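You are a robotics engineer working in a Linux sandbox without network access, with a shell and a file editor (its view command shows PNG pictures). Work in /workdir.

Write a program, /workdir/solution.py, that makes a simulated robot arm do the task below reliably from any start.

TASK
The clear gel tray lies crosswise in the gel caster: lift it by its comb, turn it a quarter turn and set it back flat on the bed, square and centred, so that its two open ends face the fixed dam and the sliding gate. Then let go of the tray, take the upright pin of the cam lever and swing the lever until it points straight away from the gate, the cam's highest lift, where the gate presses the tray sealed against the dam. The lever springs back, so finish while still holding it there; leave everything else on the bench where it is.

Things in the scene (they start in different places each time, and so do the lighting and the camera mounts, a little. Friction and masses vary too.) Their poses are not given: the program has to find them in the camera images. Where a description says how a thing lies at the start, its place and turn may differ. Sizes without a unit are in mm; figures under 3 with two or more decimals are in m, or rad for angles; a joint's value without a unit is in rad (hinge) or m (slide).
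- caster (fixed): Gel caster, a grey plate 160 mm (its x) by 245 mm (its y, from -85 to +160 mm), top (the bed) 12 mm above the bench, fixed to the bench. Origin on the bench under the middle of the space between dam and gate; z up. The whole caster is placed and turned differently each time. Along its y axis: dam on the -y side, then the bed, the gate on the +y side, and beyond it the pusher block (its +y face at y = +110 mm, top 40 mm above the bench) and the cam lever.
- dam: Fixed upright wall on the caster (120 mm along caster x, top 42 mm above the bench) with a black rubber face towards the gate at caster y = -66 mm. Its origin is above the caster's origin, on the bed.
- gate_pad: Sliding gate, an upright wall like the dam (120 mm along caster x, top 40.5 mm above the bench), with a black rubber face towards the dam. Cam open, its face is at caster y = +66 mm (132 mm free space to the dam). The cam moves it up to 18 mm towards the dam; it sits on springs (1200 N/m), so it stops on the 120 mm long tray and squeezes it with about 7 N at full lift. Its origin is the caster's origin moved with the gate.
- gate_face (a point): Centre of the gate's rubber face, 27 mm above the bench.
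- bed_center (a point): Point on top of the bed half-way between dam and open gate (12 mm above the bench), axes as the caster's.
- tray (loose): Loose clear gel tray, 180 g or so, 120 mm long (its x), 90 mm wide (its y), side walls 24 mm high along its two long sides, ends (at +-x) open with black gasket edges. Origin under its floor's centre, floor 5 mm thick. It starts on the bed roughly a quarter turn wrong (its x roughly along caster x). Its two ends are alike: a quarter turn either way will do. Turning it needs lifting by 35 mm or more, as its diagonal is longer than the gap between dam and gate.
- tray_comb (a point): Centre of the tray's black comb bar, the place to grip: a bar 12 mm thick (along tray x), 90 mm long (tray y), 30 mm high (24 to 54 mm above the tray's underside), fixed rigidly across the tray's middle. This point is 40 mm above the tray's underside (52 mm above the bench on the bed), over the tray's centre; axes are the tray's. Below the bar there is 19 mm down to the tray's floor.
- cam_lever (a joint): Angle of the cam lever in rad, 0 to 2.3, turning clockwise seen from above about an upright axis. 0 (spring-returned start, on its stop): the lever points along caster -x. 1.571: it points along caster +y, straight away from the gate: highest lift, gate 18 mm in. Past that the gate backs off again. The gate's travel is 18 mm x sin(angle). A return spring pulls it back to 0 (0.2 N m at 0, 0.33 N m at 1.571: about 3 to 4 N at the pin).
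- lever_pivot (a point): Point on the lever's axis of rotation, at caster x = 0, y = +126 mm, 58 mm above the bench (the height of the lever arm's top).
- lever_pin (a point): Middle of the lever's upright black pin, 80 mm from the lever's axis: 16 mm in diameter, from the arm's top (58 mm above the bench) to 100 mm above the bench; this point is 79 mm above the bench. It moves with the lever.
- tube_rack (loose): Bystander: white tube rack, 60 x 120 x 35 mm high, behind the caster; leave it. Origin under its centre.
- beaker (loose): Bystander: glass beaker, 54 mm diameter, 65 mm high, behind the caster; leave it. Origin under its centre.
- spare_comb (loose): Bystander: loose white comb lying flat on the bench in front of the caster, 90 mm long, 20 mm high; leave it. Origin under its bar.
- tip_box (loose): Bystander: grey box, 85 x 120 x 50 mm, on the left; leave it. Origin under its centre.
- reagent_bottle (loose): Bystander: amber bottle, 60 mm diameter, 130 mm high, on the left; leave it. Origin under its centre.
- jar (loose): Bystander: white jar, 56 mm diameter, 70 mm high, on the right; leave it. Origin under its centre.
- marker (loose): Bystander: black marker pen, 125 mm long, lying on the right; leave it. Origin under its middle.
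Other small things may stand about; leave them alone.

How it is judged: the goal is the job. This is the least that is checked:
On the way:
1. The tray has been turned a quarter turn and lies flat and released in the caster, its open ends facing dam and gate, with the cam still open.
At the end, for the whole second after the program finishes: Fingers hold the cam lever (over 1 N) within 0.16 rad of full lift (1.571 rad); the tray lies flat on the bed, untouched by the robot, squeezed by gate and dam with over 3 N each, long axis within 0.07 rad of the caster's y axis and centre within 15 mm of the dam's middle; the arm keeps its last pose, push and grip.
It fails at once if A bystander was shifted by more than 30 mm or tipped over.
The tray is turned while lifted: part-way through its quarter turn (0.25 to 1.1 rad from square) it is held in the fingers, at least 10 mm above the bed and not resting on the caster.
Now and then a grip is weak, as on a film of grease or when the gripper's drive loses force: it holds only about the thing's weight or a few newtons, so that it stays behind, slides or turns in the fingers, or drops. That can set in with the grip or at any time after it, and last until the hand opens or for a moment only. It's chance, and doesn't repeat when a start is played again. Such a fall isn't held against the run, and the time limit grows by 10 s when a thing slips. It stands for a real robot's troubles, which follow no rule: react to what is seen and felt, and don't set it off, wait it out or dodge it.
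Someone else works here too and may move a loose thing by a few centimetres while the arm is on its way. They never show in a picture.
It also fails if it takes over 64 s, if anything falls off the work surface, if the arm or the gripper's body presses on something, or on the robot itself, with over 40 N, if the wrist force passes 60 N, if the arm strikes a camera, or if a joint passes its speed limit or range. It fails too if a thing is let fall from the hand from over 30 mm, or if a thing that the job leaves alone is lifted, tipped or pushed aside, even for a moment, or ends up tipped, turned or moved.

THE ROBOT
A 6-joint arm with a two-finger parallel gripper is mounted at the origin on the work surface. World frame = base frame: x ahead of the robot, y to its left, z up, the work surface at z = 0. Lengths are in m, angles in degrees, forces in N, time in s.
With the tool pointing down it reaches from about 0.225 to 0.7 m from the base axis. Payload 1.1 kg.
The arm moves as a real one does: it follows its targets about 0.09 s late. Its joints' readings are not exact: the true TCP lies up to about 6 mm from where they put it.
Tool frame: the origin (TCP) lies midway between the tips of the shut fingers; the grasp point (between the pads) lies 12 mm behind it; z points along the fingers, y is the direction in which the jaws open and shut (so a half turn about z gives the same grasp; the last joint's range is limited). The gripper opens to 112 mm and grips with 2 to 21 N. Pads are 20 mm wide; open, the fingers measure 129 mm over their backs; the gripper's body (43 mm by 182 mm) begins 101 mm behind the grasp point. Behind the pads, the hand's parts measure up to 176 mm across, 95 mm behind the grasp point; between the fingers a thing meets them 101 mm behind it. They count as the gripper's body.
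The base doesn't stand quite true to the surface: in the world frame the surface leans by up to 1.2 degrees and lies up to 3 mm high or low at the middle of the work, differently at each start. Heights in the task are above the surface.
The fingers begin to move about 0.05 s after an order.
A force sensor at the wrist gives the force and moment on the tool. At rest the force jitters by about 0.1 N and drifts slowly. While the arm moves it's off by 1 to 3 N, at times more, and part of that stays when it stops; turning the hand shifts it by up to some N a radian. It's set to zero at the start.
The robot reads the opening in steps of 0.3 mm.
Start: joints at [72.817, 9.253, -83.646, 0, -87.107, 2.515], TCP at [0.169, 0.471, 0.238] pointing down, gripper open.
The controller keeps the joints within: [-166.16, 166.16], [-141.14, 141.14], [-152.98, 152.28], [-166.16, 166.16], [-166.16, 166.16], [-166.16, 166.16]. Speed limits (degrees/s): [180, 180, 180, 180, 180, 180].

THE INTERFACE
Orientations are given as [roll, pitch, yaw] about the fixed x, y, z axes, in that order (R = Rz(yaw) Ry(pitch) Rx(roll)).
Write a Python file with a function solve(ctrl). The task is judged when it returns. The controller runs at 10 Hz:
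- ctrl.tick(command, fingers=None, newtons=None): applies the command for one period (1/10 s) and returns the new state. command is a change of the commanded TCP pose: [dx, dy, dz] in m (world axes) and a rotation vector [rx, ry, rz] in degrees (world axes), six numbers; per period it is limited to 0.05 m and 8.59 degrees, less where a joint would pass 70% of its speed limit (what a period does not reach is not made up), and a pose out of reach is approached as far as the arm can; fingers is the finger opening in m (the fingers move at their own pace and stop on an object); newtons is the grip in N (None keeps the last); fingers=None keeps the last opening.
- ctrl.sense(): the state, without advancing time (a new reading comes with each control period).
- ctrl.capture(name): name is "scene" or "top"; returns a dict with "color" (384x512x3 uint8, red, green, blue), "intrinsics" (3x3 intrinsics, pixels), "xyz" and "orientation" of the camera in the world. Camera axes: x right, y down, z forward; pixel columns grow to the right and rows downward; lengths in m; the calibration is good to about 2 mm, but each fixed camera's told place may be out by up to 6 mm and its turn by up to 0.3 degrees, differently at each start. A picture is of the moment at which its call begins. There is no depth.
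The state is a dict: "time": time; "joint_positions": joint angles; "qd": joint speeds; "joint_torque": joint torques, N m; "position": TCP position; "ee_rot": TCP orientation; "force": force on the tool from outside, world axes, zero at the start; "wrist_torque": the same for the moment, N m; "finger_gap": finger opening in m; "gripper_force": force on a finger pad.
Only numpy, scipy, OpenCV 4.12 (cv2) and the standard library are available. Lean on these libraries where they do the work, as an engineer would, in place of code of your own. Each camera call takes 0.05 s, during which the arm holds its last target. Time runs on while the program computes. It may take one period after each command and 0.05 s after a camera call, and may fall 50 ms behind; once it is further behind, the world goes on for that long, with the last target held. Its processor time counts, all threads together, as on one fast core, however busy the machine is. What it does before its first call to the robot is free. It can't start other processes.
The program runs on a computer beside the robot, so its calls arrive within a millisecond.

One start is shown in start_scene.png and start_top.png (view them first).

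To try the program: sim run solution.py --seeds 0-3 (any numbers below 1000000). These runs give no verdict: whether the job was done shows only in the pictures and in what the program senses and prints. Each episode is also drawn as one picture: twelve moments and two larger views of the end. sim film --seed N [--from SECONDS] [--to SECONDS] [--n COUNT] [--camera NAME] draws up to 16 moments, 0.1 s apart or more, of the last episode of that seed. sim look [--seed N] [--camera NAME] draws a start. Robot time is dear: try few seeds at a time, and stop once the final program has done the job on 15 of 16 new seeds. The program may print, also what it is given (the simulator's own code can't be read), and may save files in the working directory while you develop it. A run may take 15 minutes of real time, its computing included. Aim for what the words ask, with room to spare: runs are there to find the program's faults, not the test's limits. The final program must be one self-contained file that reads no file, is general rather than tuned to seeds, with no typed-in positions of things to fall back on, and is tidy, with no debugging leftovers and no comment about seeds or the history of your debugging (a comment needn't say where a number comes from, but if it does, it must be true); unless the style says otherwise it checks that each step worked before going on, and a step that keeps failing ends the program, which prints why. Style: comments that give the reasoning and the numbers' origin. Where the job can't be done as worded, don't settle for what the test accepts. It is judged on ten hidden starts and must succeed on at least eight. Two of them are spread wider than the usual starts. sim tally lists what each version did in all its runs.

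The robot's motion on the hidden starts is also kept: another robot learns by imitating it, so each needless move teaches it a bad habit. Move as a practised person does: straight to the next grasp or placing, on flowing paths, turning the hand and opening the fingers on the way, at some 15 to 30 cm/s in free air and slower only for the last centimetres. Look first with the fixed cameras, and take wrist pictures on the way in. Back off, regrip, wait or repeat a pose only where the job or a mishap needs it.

View /workdir/start_scene.png

View /workdir/start_top.png

```bash
cd /workdir; ls -la; sim --help; sim run --help; sim look --help; sim film --help; nproc; python3 -c "import matplotlib; print(matplotlib.__version__)"
```

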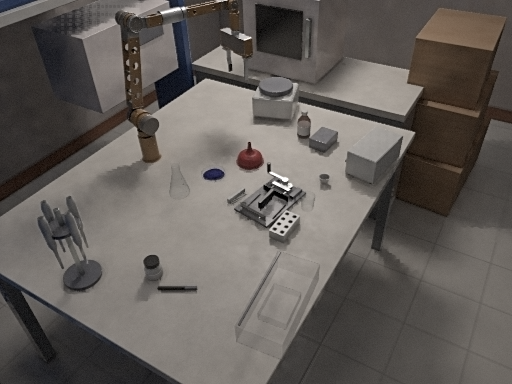

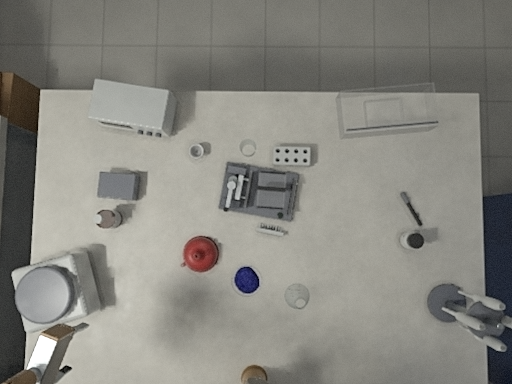

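```text
total 528
drwxr-xr-x  3 agent agent   4096 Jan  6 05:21 .
drwxr-xr-x 23 root  root    4096 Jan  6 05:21 ..
drwxr-xr-x  2 agent agent   4096 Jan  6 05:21 pics
-rw-r--r--  1 agent agent 270618 Jan  1  1970 start_scene.png
-rw-r--r--  1 agent agent 251603 Jan  1  1970 start_top.png
usage: sim [-h] {run,look,film,tally} ...

positional arguments:
  {run,look,film,tally}

options:
  -h, --help            show this help message and exit
usage: sim run [-h] [--seeds SEEDS] [--film] program

positional arguments:
  program

options:
  -h, --help     show this help message and exit
  --seeds SEEDS
  --film
usage: sim look [-h] [--seed SEED] [--camera CAMERA]

options:
  -h, --help       show this help message and exit
  --seed SEED
  --camera CAMERA
usage: sim film [-h] [--seed SEED] [--from START] [--to STOP] [--n N]
                [--camera CAMERA]

options:
  -h, --help       show this help message and exit
  --seed SEED
  --from START
  --to STOP
  --n N
  --camera CAMERA
4
Traceback (most recent call last):
  File "<string>", line 1, in <module>
    import matplotlib; print(matplotlib.__version__)
    ^^^^^^^^^^^^^^^^^
ModuleNotFoundError: No module named 'matplotlib'
```

```bash
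cd /workdir; mkdir -p d; cat > grab.py <<'E'
import numpy as np, pickle, time, os
def solve(ctrl):
    s=ctrl.sense(); print(s)
    o={n:ctrl.capture(n) for n in ("top","scene")}
    o2={n:ctrl.capture(n) for n in ("top","scene")}
    for n in o: print(n,{k:v for k,v in o[n].items() if k!='color'})
    k=len(os.listdir('/workdir/d'))
    pickle.dump((o,o2,s),open('/workdir/d/g%02d.pkl'%k,'wb'))
E
sim run grab.py --seeds 0-1; ls d pics; sim look --seed 0; sim look --seed 0 --camera top; sim tally
```

```text
seed 0: ran (1.5 s)
  peaks (forces smoothed over 0.04 s; joint_speed as a share of its limit): {'wrist_N': 0.04, 'joint_speed': 0.0}
  printed:
    {'time': 0.0, 'joint_positions': array([ 72.95673836,   9.43972666, -83.64778642,   0.1664968 ,
           -86.9263888 ,   2.51181183]), 'qd': array([ 0.05783466, -0.04621211, -0.13082677, -0.08147006, -0.16087122,
           -0.008311  ]), 'joint_torque': array([-2.61582084e-02, -1.00505152e+01,  9.01129469e+00, -4.46206632e-01,
           -4.35424259e-02,  2.14524065e-03]), 'position': array([0.16681774, 0.47246498, 0.23671808]), 'ee_rot': array([-1.79834514e+02,  2.11876389e-02,  7.04360096e+01]), 'force': array([0., 0., 0.]), 'wrist_torque': array([-3.13594830e-05, -4.41237944e-04,  2.66909421e-04]), 'gripper_force': 0.0, 'finger_gap': 0.11147499999999999}
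    top {'intrinsics': array([[382.67176366,   0.        , 259.87723106],
           [  0.        , 382.67176366, 195.12111876],
           [  0.        ,   0.        ,   1.        ]]), 'xyz': array([ 0.47886532, -0.05010673,  1.24755279]), 'orientation': array([-174.42744938,    0.52454387,  -90.42099044])}
    scene {'intrinsics': array([[453.08036374,   0.        , 262.6469578 ],
           [  0.        , 453.08036374, 185.40266761],
           [  0.        ,   0.        ,   1.        ]]), 'xyz': array([ 1.26550046, -1.15146225,  1.1527014 ]), 'orientation': array([-129.23175686,   -0.34596684,   31.55566774])}
seed 1: ran (1.5 s)
  peaks (forces smoothed over 0.04 s; joint_speed as a share of its limit): {'wrist_N': 0.19, 'joint_speed': 0.0}
  printed:
    {'time': 0.0, 'joint_positions': array([ 72.96594259,   9.25375916, -83.649817  ,   0.16027418,
           -87.13563599,   2.41577624]), 'qd': array([ 0.3908226 ,  0.02736797, -0.13614715,  0.20204932, -0.05045522,
            0.24959129]), 'joint_torque': array([-2.17170068e-01, -1.19360957e+01,  9.04795117e+00, -4.41457890e-01,
           -1.12898643e-01,  4.99923867e-03]), 'position': array([0.16639549, 0.47124517, 0.23832971]), 'ee_rot': array([-1.79841727e+02,  4.59354733e-02,  7.05421658e+01]), 'force': array([0., 0., 0.]), 'wrist_torque': array([0.0051142 , 0.00340927, 0.00192709]), 'gripper_force': 0.0, 'finger_gap': 0.11147499999999999}
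    top {'intrinsics': array([[382.67176366,   0.        , 259.87723106],
           [  0.        , 382.67176366, 195.12111876],
           [  0.        ,   0.        ,   1.        ]]), 'xyz': array([ 0.48191874, -0.02425649,  1.26782454]), 'orientation': array([-1.74824943e+02,  8.77251312e-02, -9.11532208e+01])}
    scene {'intrinsics': array([[453.08036374,   0.        , 262.6469578 ],
           [  0.        , 453.08036374, 185.40266761],
           [  0.        ,   0.        ,   1.        ]]), 'xyz': array([ 1.2864135 , -1.15874846,  1.11396866]), 'orientation': array([-127.95999289,    0.43297252,   31.29899528])}
2 run
d:
g00.pkl
g01.pkl

pics:
picture: /workdir/pics/look_1.png
picture: /workdir/pics/look_2.png
version 1, grab.py: 2 runs, on seeds 0-1; peak wrist force 0 N, highest fall 0 mm, largest shift of a thing to be left alone 0 mm
The program as it stands hasn't run.
```

```bash
cd /workdir; sim run grab.py --seeds 2-11 | grep -c ran; cat > crop.py <<'E'
import pickle,cv2,numpy as np,glob
T=[];S=[]
for f in sorted(glob.glob('d/g*.pkl')):
    o,o2,s=pickle.load(open(f,'rb'))
    T.append(o['top']['color'][...,::-1]);S.append(o['scene']['color'][...,::-1])
cv2.imwrite('pics/T.png',np.vstack([np.hstack(T[i:i+4]) for i in (0,4,8)]))
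cv2.imwrite('pics/S.png',np.vstack([np.hstack(S[i:i+4]) for i in (0,4,8)]))
E
python3 crop.py; file pics/*
```

View /workdir/pics/T.png

View /workdir/pics/look_1.png

```text
10
bash: file: command not found
```

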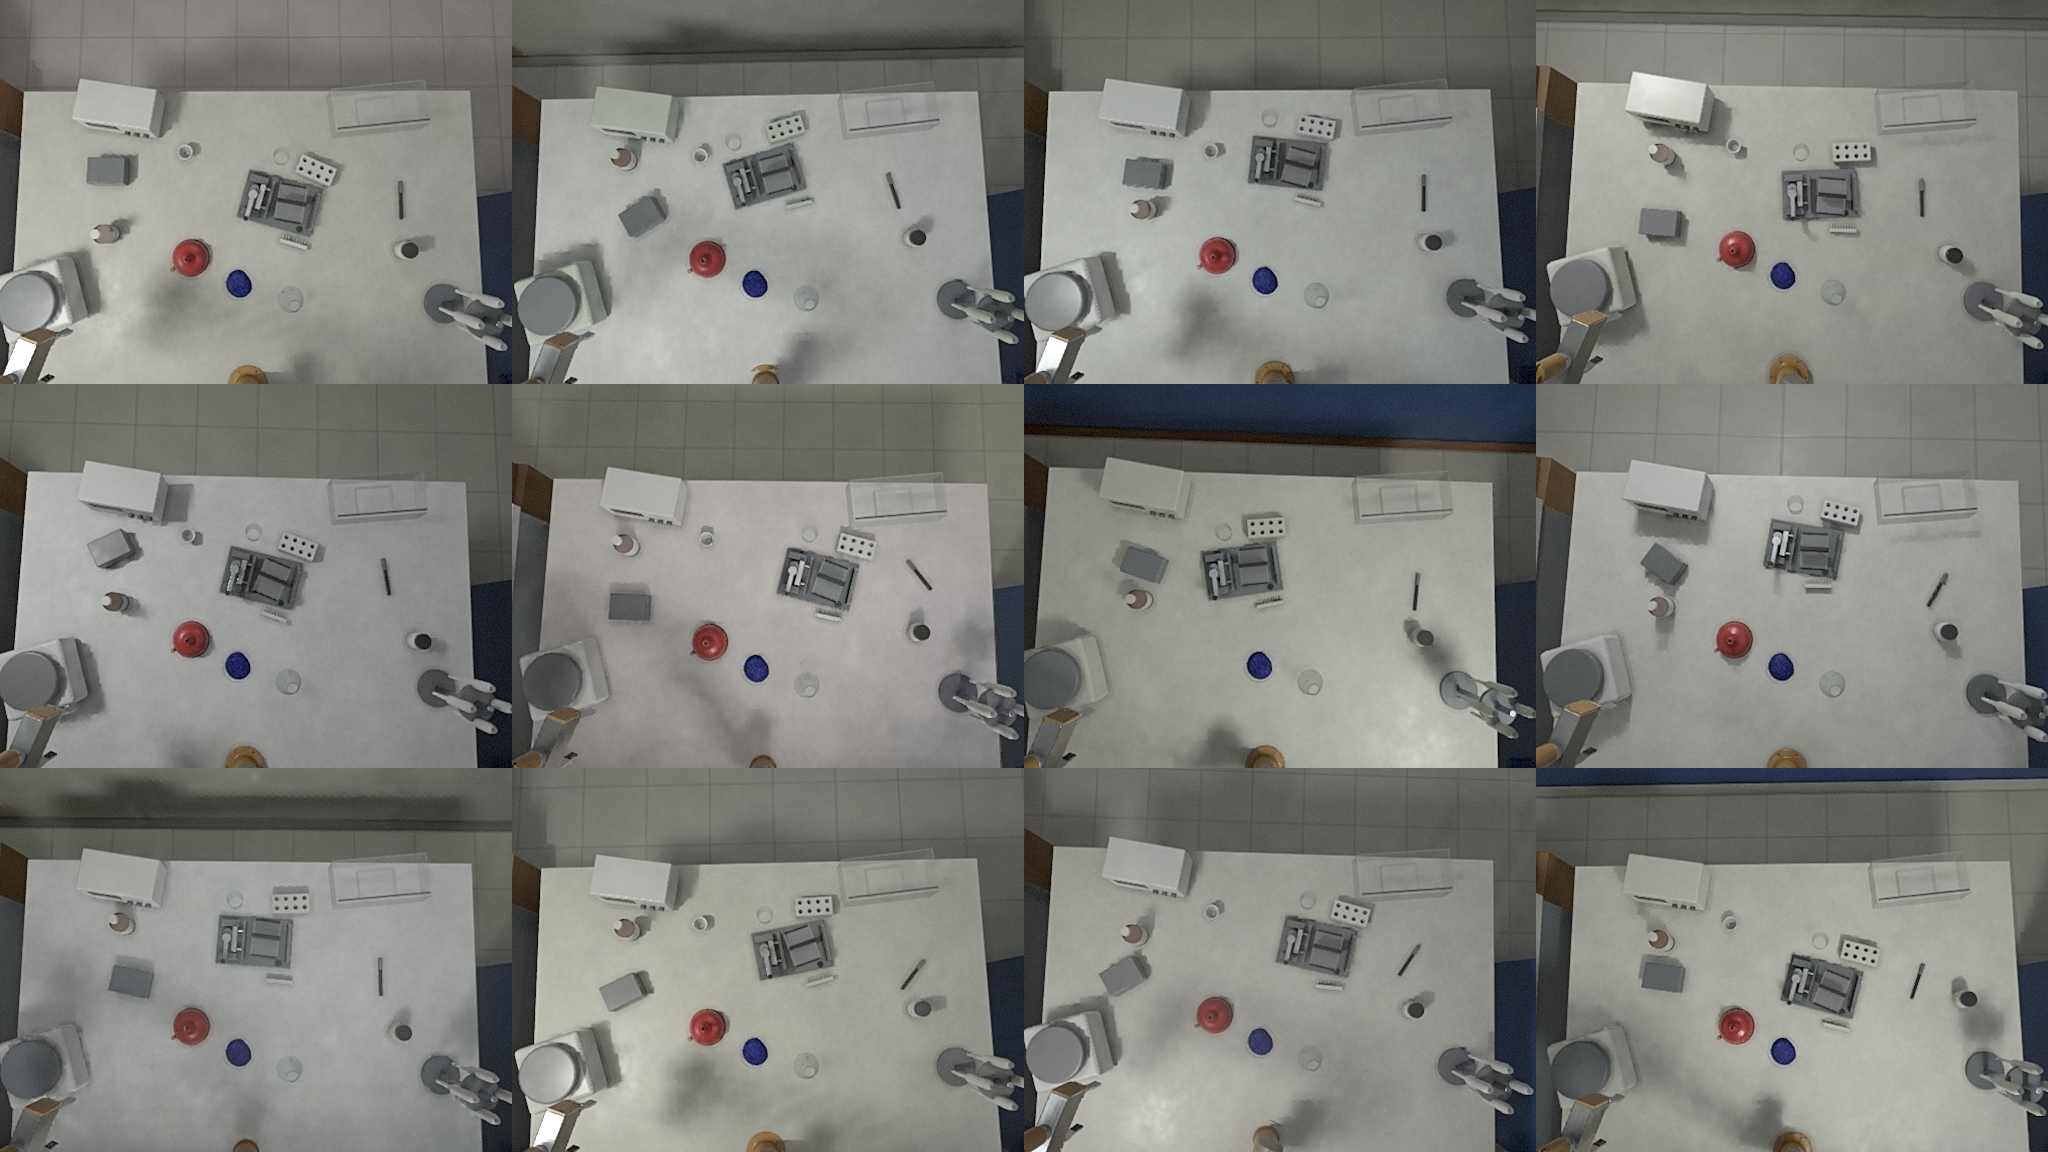

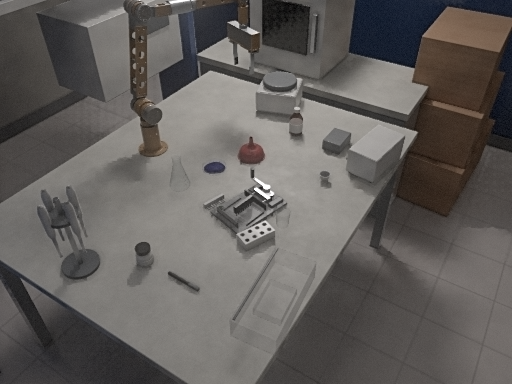

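```bash
cd /workdir; cat > crop.py <<'E'
import pickle,cv2,numpy as np,glob
from scipy.spatial.transform import Rotation as Ro
c=[(280,202),(252,176),(264,163),(285,194),(262,193),(305,194)]
T=[];S=[]
for f,(u,v) in zip(sorted(glob.glob('d/g*.pkl')),c):
    o,o2,s=pickle.load(open(f,'rb'))
    t=o['top'];R=Ro.from_euler('xyz',t['orientation'],degrees=True).as_matrix()
    d=R@np.linalg.inv(t['intrinsics'])@[u,v,1];P=t['xyz']+d*(0.03-t['xyz'][2])/d[2];print(P)
    T.append(cv2.resize(t['color'][v-45:v+45,u-55:u+55,::-1],None,fx=6,fy=6,interpolation=cv2.INTER_CUBIC))
    t=o['scene'];R=Ro.from_euler('xyz',t['orientation'],degrees=True).as_matrix()
    p=t['intrinsics']@R.T@(P-t['xyz']);u,v=(p[:2]/p[2]).astype(int)
    S.append(cv2.resize(t['color'][v-45:v+45,u-55:u+55,::-1],None,fx=6,fy=6,interpolation=cv2.INTER_CUBIC))
    print(np.std(o['top']['color'].astype(float)-o2['top']['color']))
cv2.imwrite('pics/T.png',cv2.convertScaleAbs(np.vstack([np.hstack(T[i:i+3]) for i in (0,3)]),alpha=1.4))
cv2.imwrite('pics/S.png',cv2.convertScaleAbs(np.vstack([np.hstack(S[i:i+3]) for i in (0,3)]),alpha=1.5))
E
python3 crop.py
```

View /workdir/pics/T.png

View /workdir/pics/S.png

```text
[ 0.57516723 -0.10385945  0.03      ]
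2.7178594981968125
[ 6.57193784e-01 -1.82118041e-04  3.00000000e-02]
2.9139094225376696
[ 0.68969342 -0.0518467   0.03      ]
3.0409318276047133
[ 0.58096517 -0.0951149   0.03      ]
2.877853997393672
[ 0.60714314 -0.04577771  0.03      ]
3.088405421029697
[ 0.6046151  -0.16667935  0.03      ]
2.826351971555367
```

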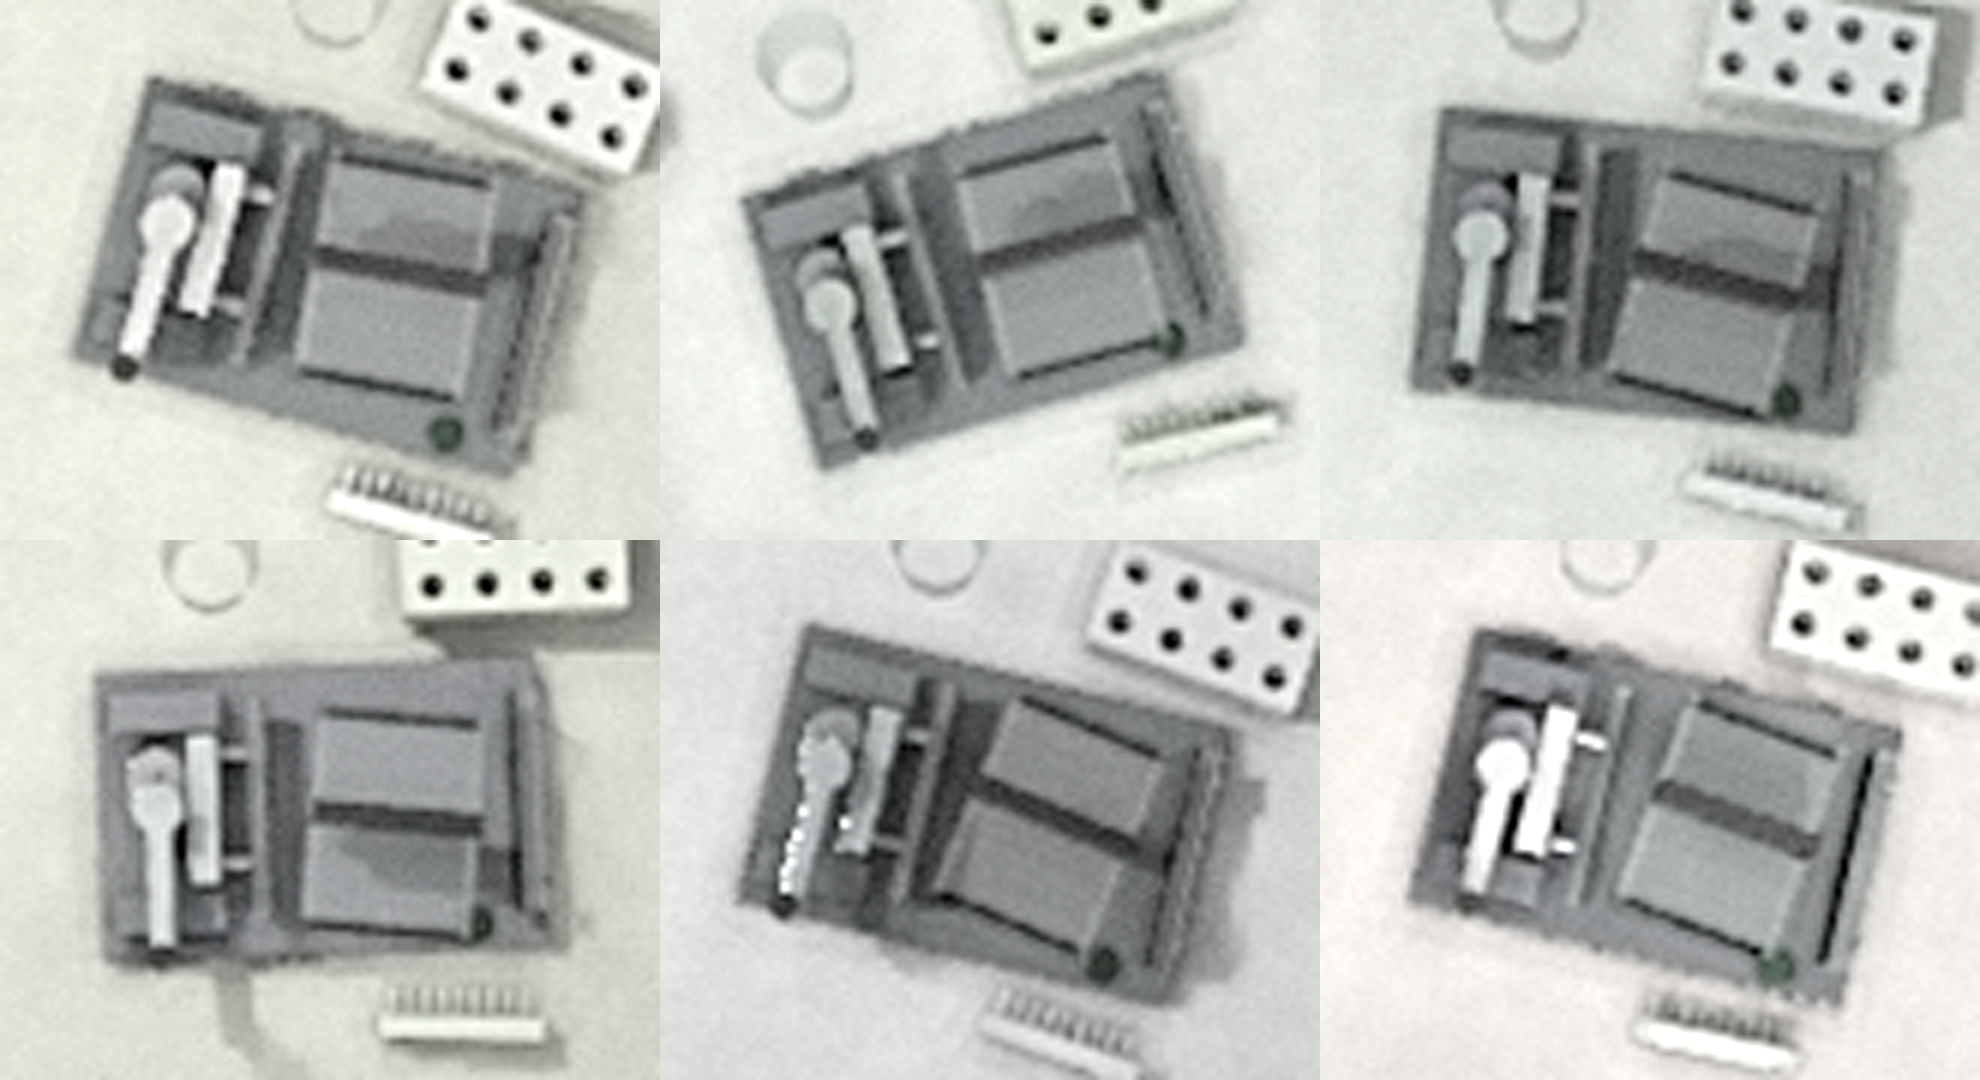

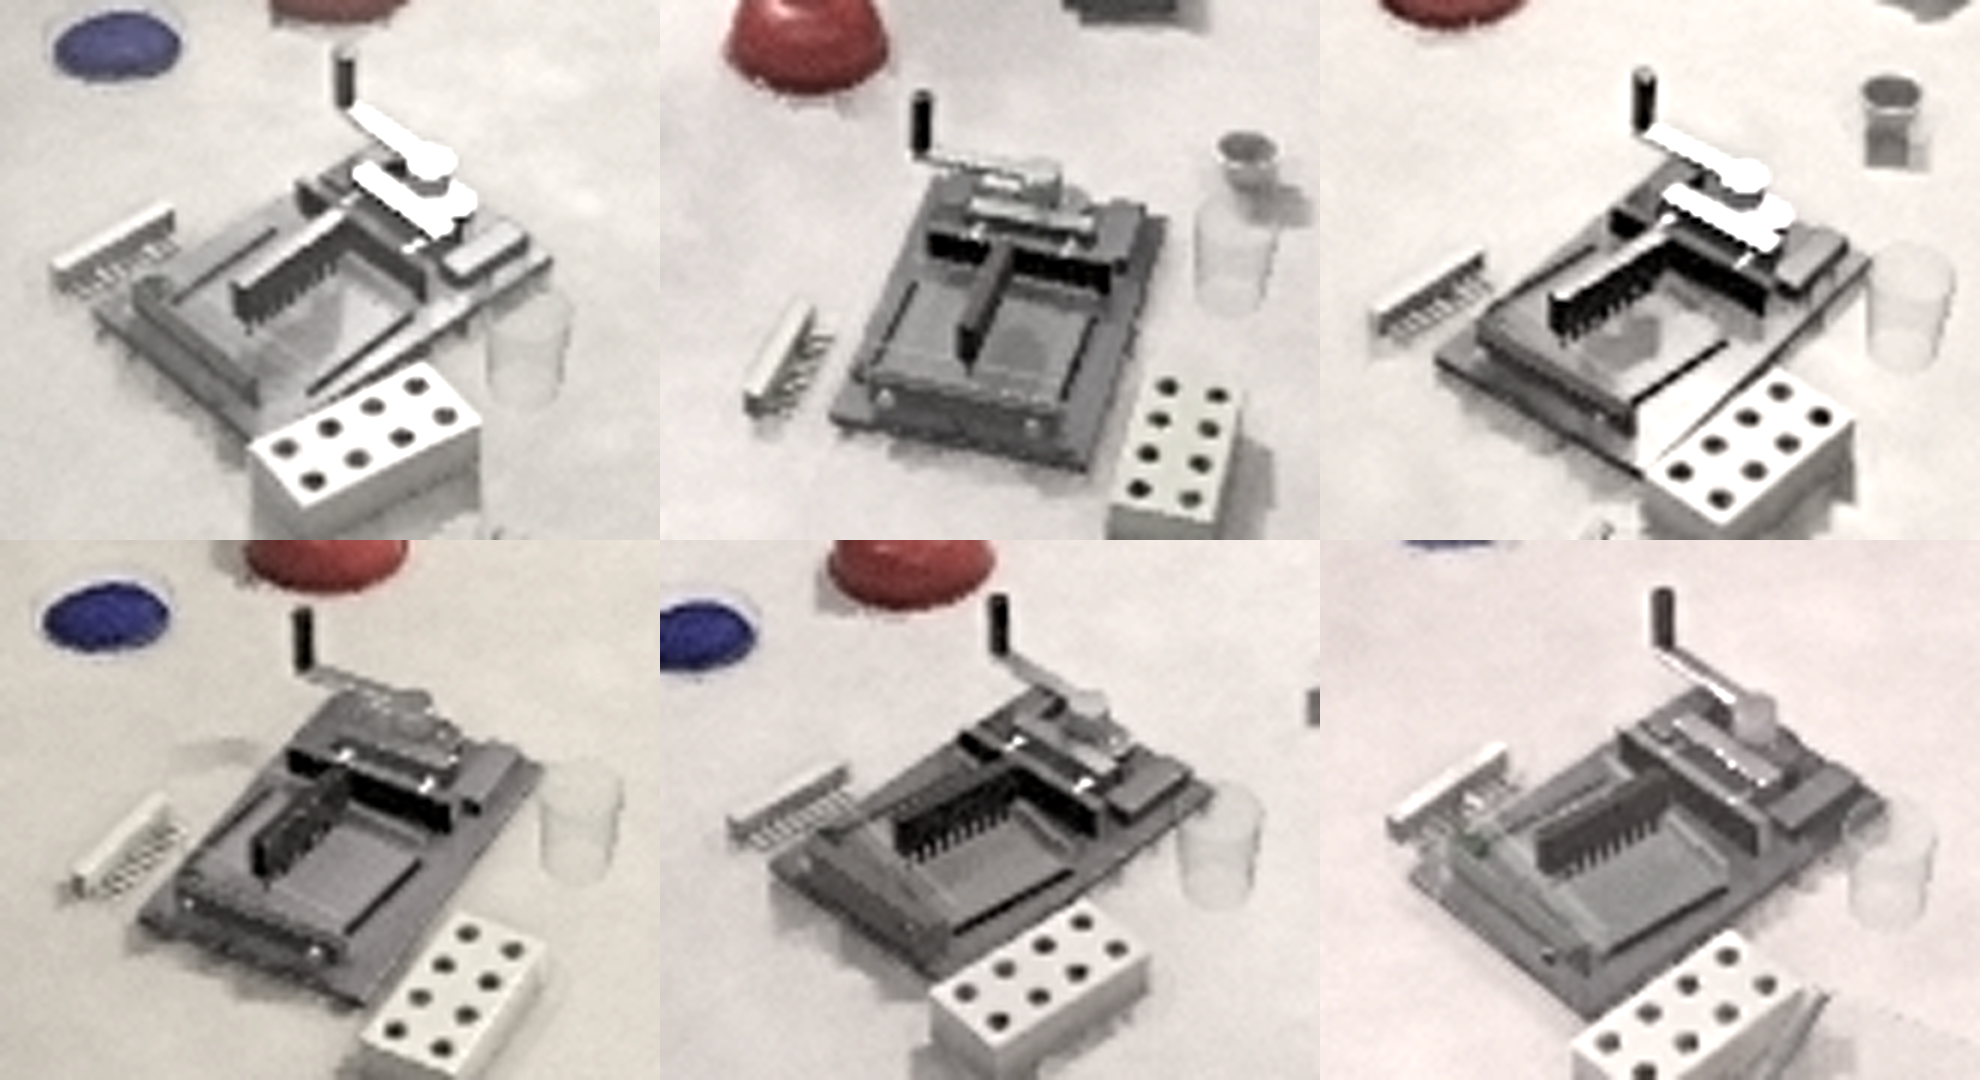

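```bash
cd /workdir; cat > m0.py <<'E'
import pickle,cv2,numpy as np,glob
from scipy.spatial.transform import Rotation as Ro
from scipy.ndimage import map_coordinates as mc
from scipy.optimize import minimize
def proj(t,P):
    R=Ro.from_euler('xyz',t['orientation'],degrees=True).as_matrix()
    p=(P-t['xyz'])@R@t['intrinsics'].T
    return p[...,:2]/p[...,2:]
def W(q,P):
    c,s=np.cos(q[2]),np.sin(q[2]);P=np.asarray(P,float)
    return np.stack([q[0]+c*P[...,0]-s*P[...,1],q[1]+s*P[...,0]+c*P[...,1],P[...,2]],-1)
def samp(t,g,P,o=1):
    u=proj(t,P);return mc(g,[u[...,1],u[...,0]],order=o,mode='nearest')
def rect(t,g,q,z,xs,ys,o=1):
    X,Y=np.meshgrid(xs,ys,indexing='ij');return samp(t,g,W(q,np.stack([X,Y,0*X+z],-1)),o)
if __name__=='__main__':
  out=[];Q=[]
  for f in sorted(glob.glob('d/g*.pkl')):
    o,o2,s=pickle.load(open(f,'rb'));t=o['top']
    g=(t['color'].mean(2)+o2['top']['color'].mean(2))/2;L=np.log(g+10)
    xs=np.arange(.2,.9,.005);ys=np.arange(-.5,.5,.005)
    I=rect(t,L,[0,0,0],.012,xs,ys).astype('f4');best=(-1,)
    for a in np.radians(np.arange(-40,41,3)):
        X,Y=np.meshgrid(*[np.arange(-30,31)*.005]*2,indexing='ij');x=np.cos(a)*X+np.sin(a)*Y;y=-np.sin(a)*X+np.cos(a)*Y
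        r=cv2.matchTemplate(I,1-((abs(x)<.08)&(abs(y)<.1225)).astype('f4'),cv2.TM_CCOEFF_NORMED);i,j=np.unravel_index(r.argmax(),r.shape)
        best=max(best,(r.max(),xs[i+30]+.0375*np.sin(a),ys[j+30]-.0375*np.cos(a),a))
    e=np.linspace(0,1,60)[:,None]
    C=np.array([[-.08,-.085,.012],[.08,-.085,.012],[.08,.16,.012],[-.08,.16,.012]]);N=np.array([[0,-1,0],[1,0,0],[0,1,0],[-1,0,0]])
    P=np.vstack([C[i]+e*(C[(i+1)%4]-C[i]) for i in range(4)]);N=np.repeat(N,60,0)
    q=np.array(best[1:])
    for d in(.005,.002):
        q=minimize(lambda q:-np.mean(samp(t,L,W(q,P+d*N),1)-samp(t,L,W(q,P-d*N),1)),q,method='Nelder-Mead',options=dict(initial_simplex=q+np.vstack([np.zeros(3),np.diag([.003,.003,.03])]),xatol=1e-5)).x
    print(f,round(best[0],2),q[:2].round(4),np.degrees(q[2]).round(1),'pin end r',np.hypot(*W(q,[0,.206,0])[:2]).round(3));Q.append(q)
    out.append(rect(t,g,q,.03,np.arange(.11,-.11,-.00025),np.arange(.19,-.11,-.00025),3))
  np.save('Q0.npy',Q)
  m=np.mean(out,0);m=cv2.cvtColor(np.clip(m*1.5,0,255).astype('u1'),8)
  for k in range(0,1200,40): cv2.line(m,(k,0),(k,15),(0,0,255));cv2.putText(m,str(190-k//4),(k-10,28),0,.35,(0,0,255))
  for k in range(0,880,40): cv2.line(m,(0,k),(15,k),(0,0,255));cv2.putText(m,str(110-k//4),(18,k+4),0,.35,(0,0,255))
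  cv2.imwrite('pics/T.png',m)
E
python3 m0.py
```

View /workdir/pics/T.png

```text
d/g00.pkl 0.7 [ 0.5652 -0.1403] -15.3 pin end r 0.622
d/g01.pkl 0.8 [ 0.6717 -0.0366] 15.9 pin end r 0.636
d/g02.pkl 0.78 [ 0.6902 -0.0864] -6.7 pin end r 0.724
d/g03.pkl 0.65 [ 0.5854 -0.1294] 3.4 pin end r 0.578
d/g04.pkl 0.75 [ 0.5993 -0.0801] -12.9 pin end r 0.657
d/g05.pkl 0.71 [ 0.5969 -0.2079] -13.1 pin end r 0.644
d/g06.pkl 0.72 [0.6274 0.0529] 10.7 pin end r 0.642
d/g07.pkl 0.65 [ 0.6897 -0.0732] -9.0 pin end r 0.734
d/g08.pkl 0.81 [ 0.6711 -0.0594] -3.4 pin end r 0.699
d/g09.pkl 0.73 [ 0.6569 -0.138 ] 9.5 pin end r 0.626
d/g10.pkl 0.75 [ 0.6272 -0.187 ] -10.5 pin end r 0.665
d/g11.pkl 0.71 [ 0.5098 -0.1387] -14.8 pin end r 0.566
```

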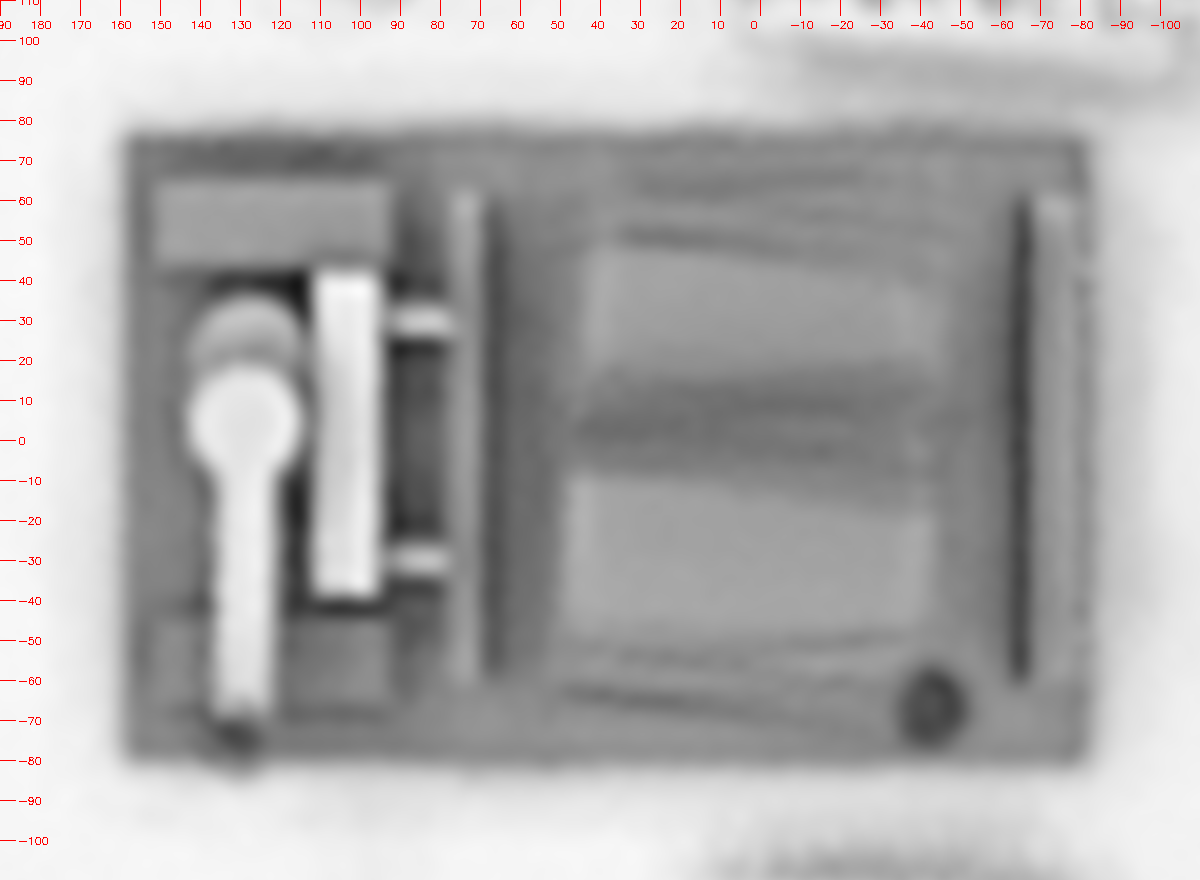

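```bash
cd /workdir; cat > vis.py <<'E'
import cv2, numpy as np
from scipy.ndimage import map_coordinates
from scipy.spatial.transform import Rotation
BED=0.012
def place(pose, pts):
    pose=np.asarray(pose,float); pts=np.asarray(pts,float)
    x,y,a=(pose[...,i,None] for i in range(3))
    c,s=np.cos(a),np.sin(a)
    X=x+c*pts[...,0]-s*pts[...,1]; Y=y+s*pts[...,0]+c*pts[...,1]
    return np.stack([X,Y,np.broadcast_to(pts[...,2],X.shape)],-1)
class View:
    def __init__(s,shot):
        s.eye=np.asarray(shot['xyz'],float)
        s.M=Rotation.from_euler('xyz',shot['orientation'],degrees=True).as_matrix()@shot['intrinsics'].T
        s.grey=cv2.cvtColor(shot['color'].astype('f4'),cv2.COLOR_RGB2GRAY)
    def project(s,P):
        p=(P-s.eye)@s.M; return p[...,:2]/p[...,2:]
    def sample(s,uv,img=None):
        return map_coordinates(s.grey if img is None else img,[uv[...,1],uv[...,0]],order=1,mode='nearest')
E
cat > m1.py <<'E'
from m0 import *
Q=np.load('Q0.npy');out=[];sc=[];QT=[]
for f,q in zip(sorted(glob.glob('d/g*.pkl')),Q):
    o,o2,s=pickle.load(open(f,'rb'));t=o['top']
    g=(t['color'].mean(2)+o2['top']['color'].mean(2))/2;L=np.log(g+10)
    y=np.linspace(-.038,.038,20)
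    def line(x,z):return np.stack([0*y+x,y,0*y+z],1)
    def S(p):
        m=lambda x,z:samp(t,L,W(p,line(x,z))).mean()
        r=m(.011,.066)+m(-.014,.066)-m(.003,.066)-m(-.003,.066)
        for k in(-1,1): r+=m(k*.055,.017)+m(k*.063,.017)-2*m(k*.059,.017)
        x=np.linspace(-.05,.05,20)
        for k in(-1,1):
            r+=2*(samp(t,L,W(p,np.stack([x,0*x+k*.043,0*x+.036],1))).mean()-samp(t,L,W(p,np.stack([x,0*x+k*.048,0*x+.036],1))).mean())
        return -r
    c=min(([q[0]+a,q[1]+b,q[2]+c] for a in np.arange(-.021,.022,.003) for b in (-.006,0,.006) for c in np.arange(-.3,.31,.06)),key=S)
    p=minimize(S,c,method='Nelder-Mead',options=dict(initial_simplex=c+np.vstack([np.zeros(3),np.diag([.003,.003,.03])]),xatol=1e-5)).x
    print(np.round((p-q)*[1e3,1e3,57.3],1));QT.append(p)
    out.append(rect(t,g,p,.02,np.arange(.11,-.11,-.00025),np.arange(.19,-.11,-.00025),3))
m=np.mean(out,0);m=cv2.cvtColor(np.clip(m*1.8,0,255).astype('u1'),8)
for k in range(0,1200,40): cv2.line(m,(k,0),(k,15),(0,0,255));cv2.putText(m,str(190-k//4),(k-10,28),0,.35,(0,0,255))
for k in range(0,880,40): cv2.line(m,(0,k),(15,k),(0,0,255));cv2.putText(m,str(110-k//4),(18,k+4),0,.35,(0,0,255))
cv2.imwrite('pics/T.png',m);np.save('QT.npy',QT)
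E
python3 m1.py
```

View /workdir/pics/T.png

```text
[8.4 3.4 4.2]
[-4.7 -0.  -2.3]
[-10.5   1.4  -9.7]
[-8.9  2.2 -6.9]
[ 3.4  3.2 -8.9]
[ 2.  -0.5 -7.1]
[ 8.1  0.4 -3.2]
[-1.8  3.5  7.1]
[12.3  0.9 -3.6]
[3.7 9.4 8.6]
[-5.9  8.1 -2. ]
[-7.9  6.4 -7.7]
```

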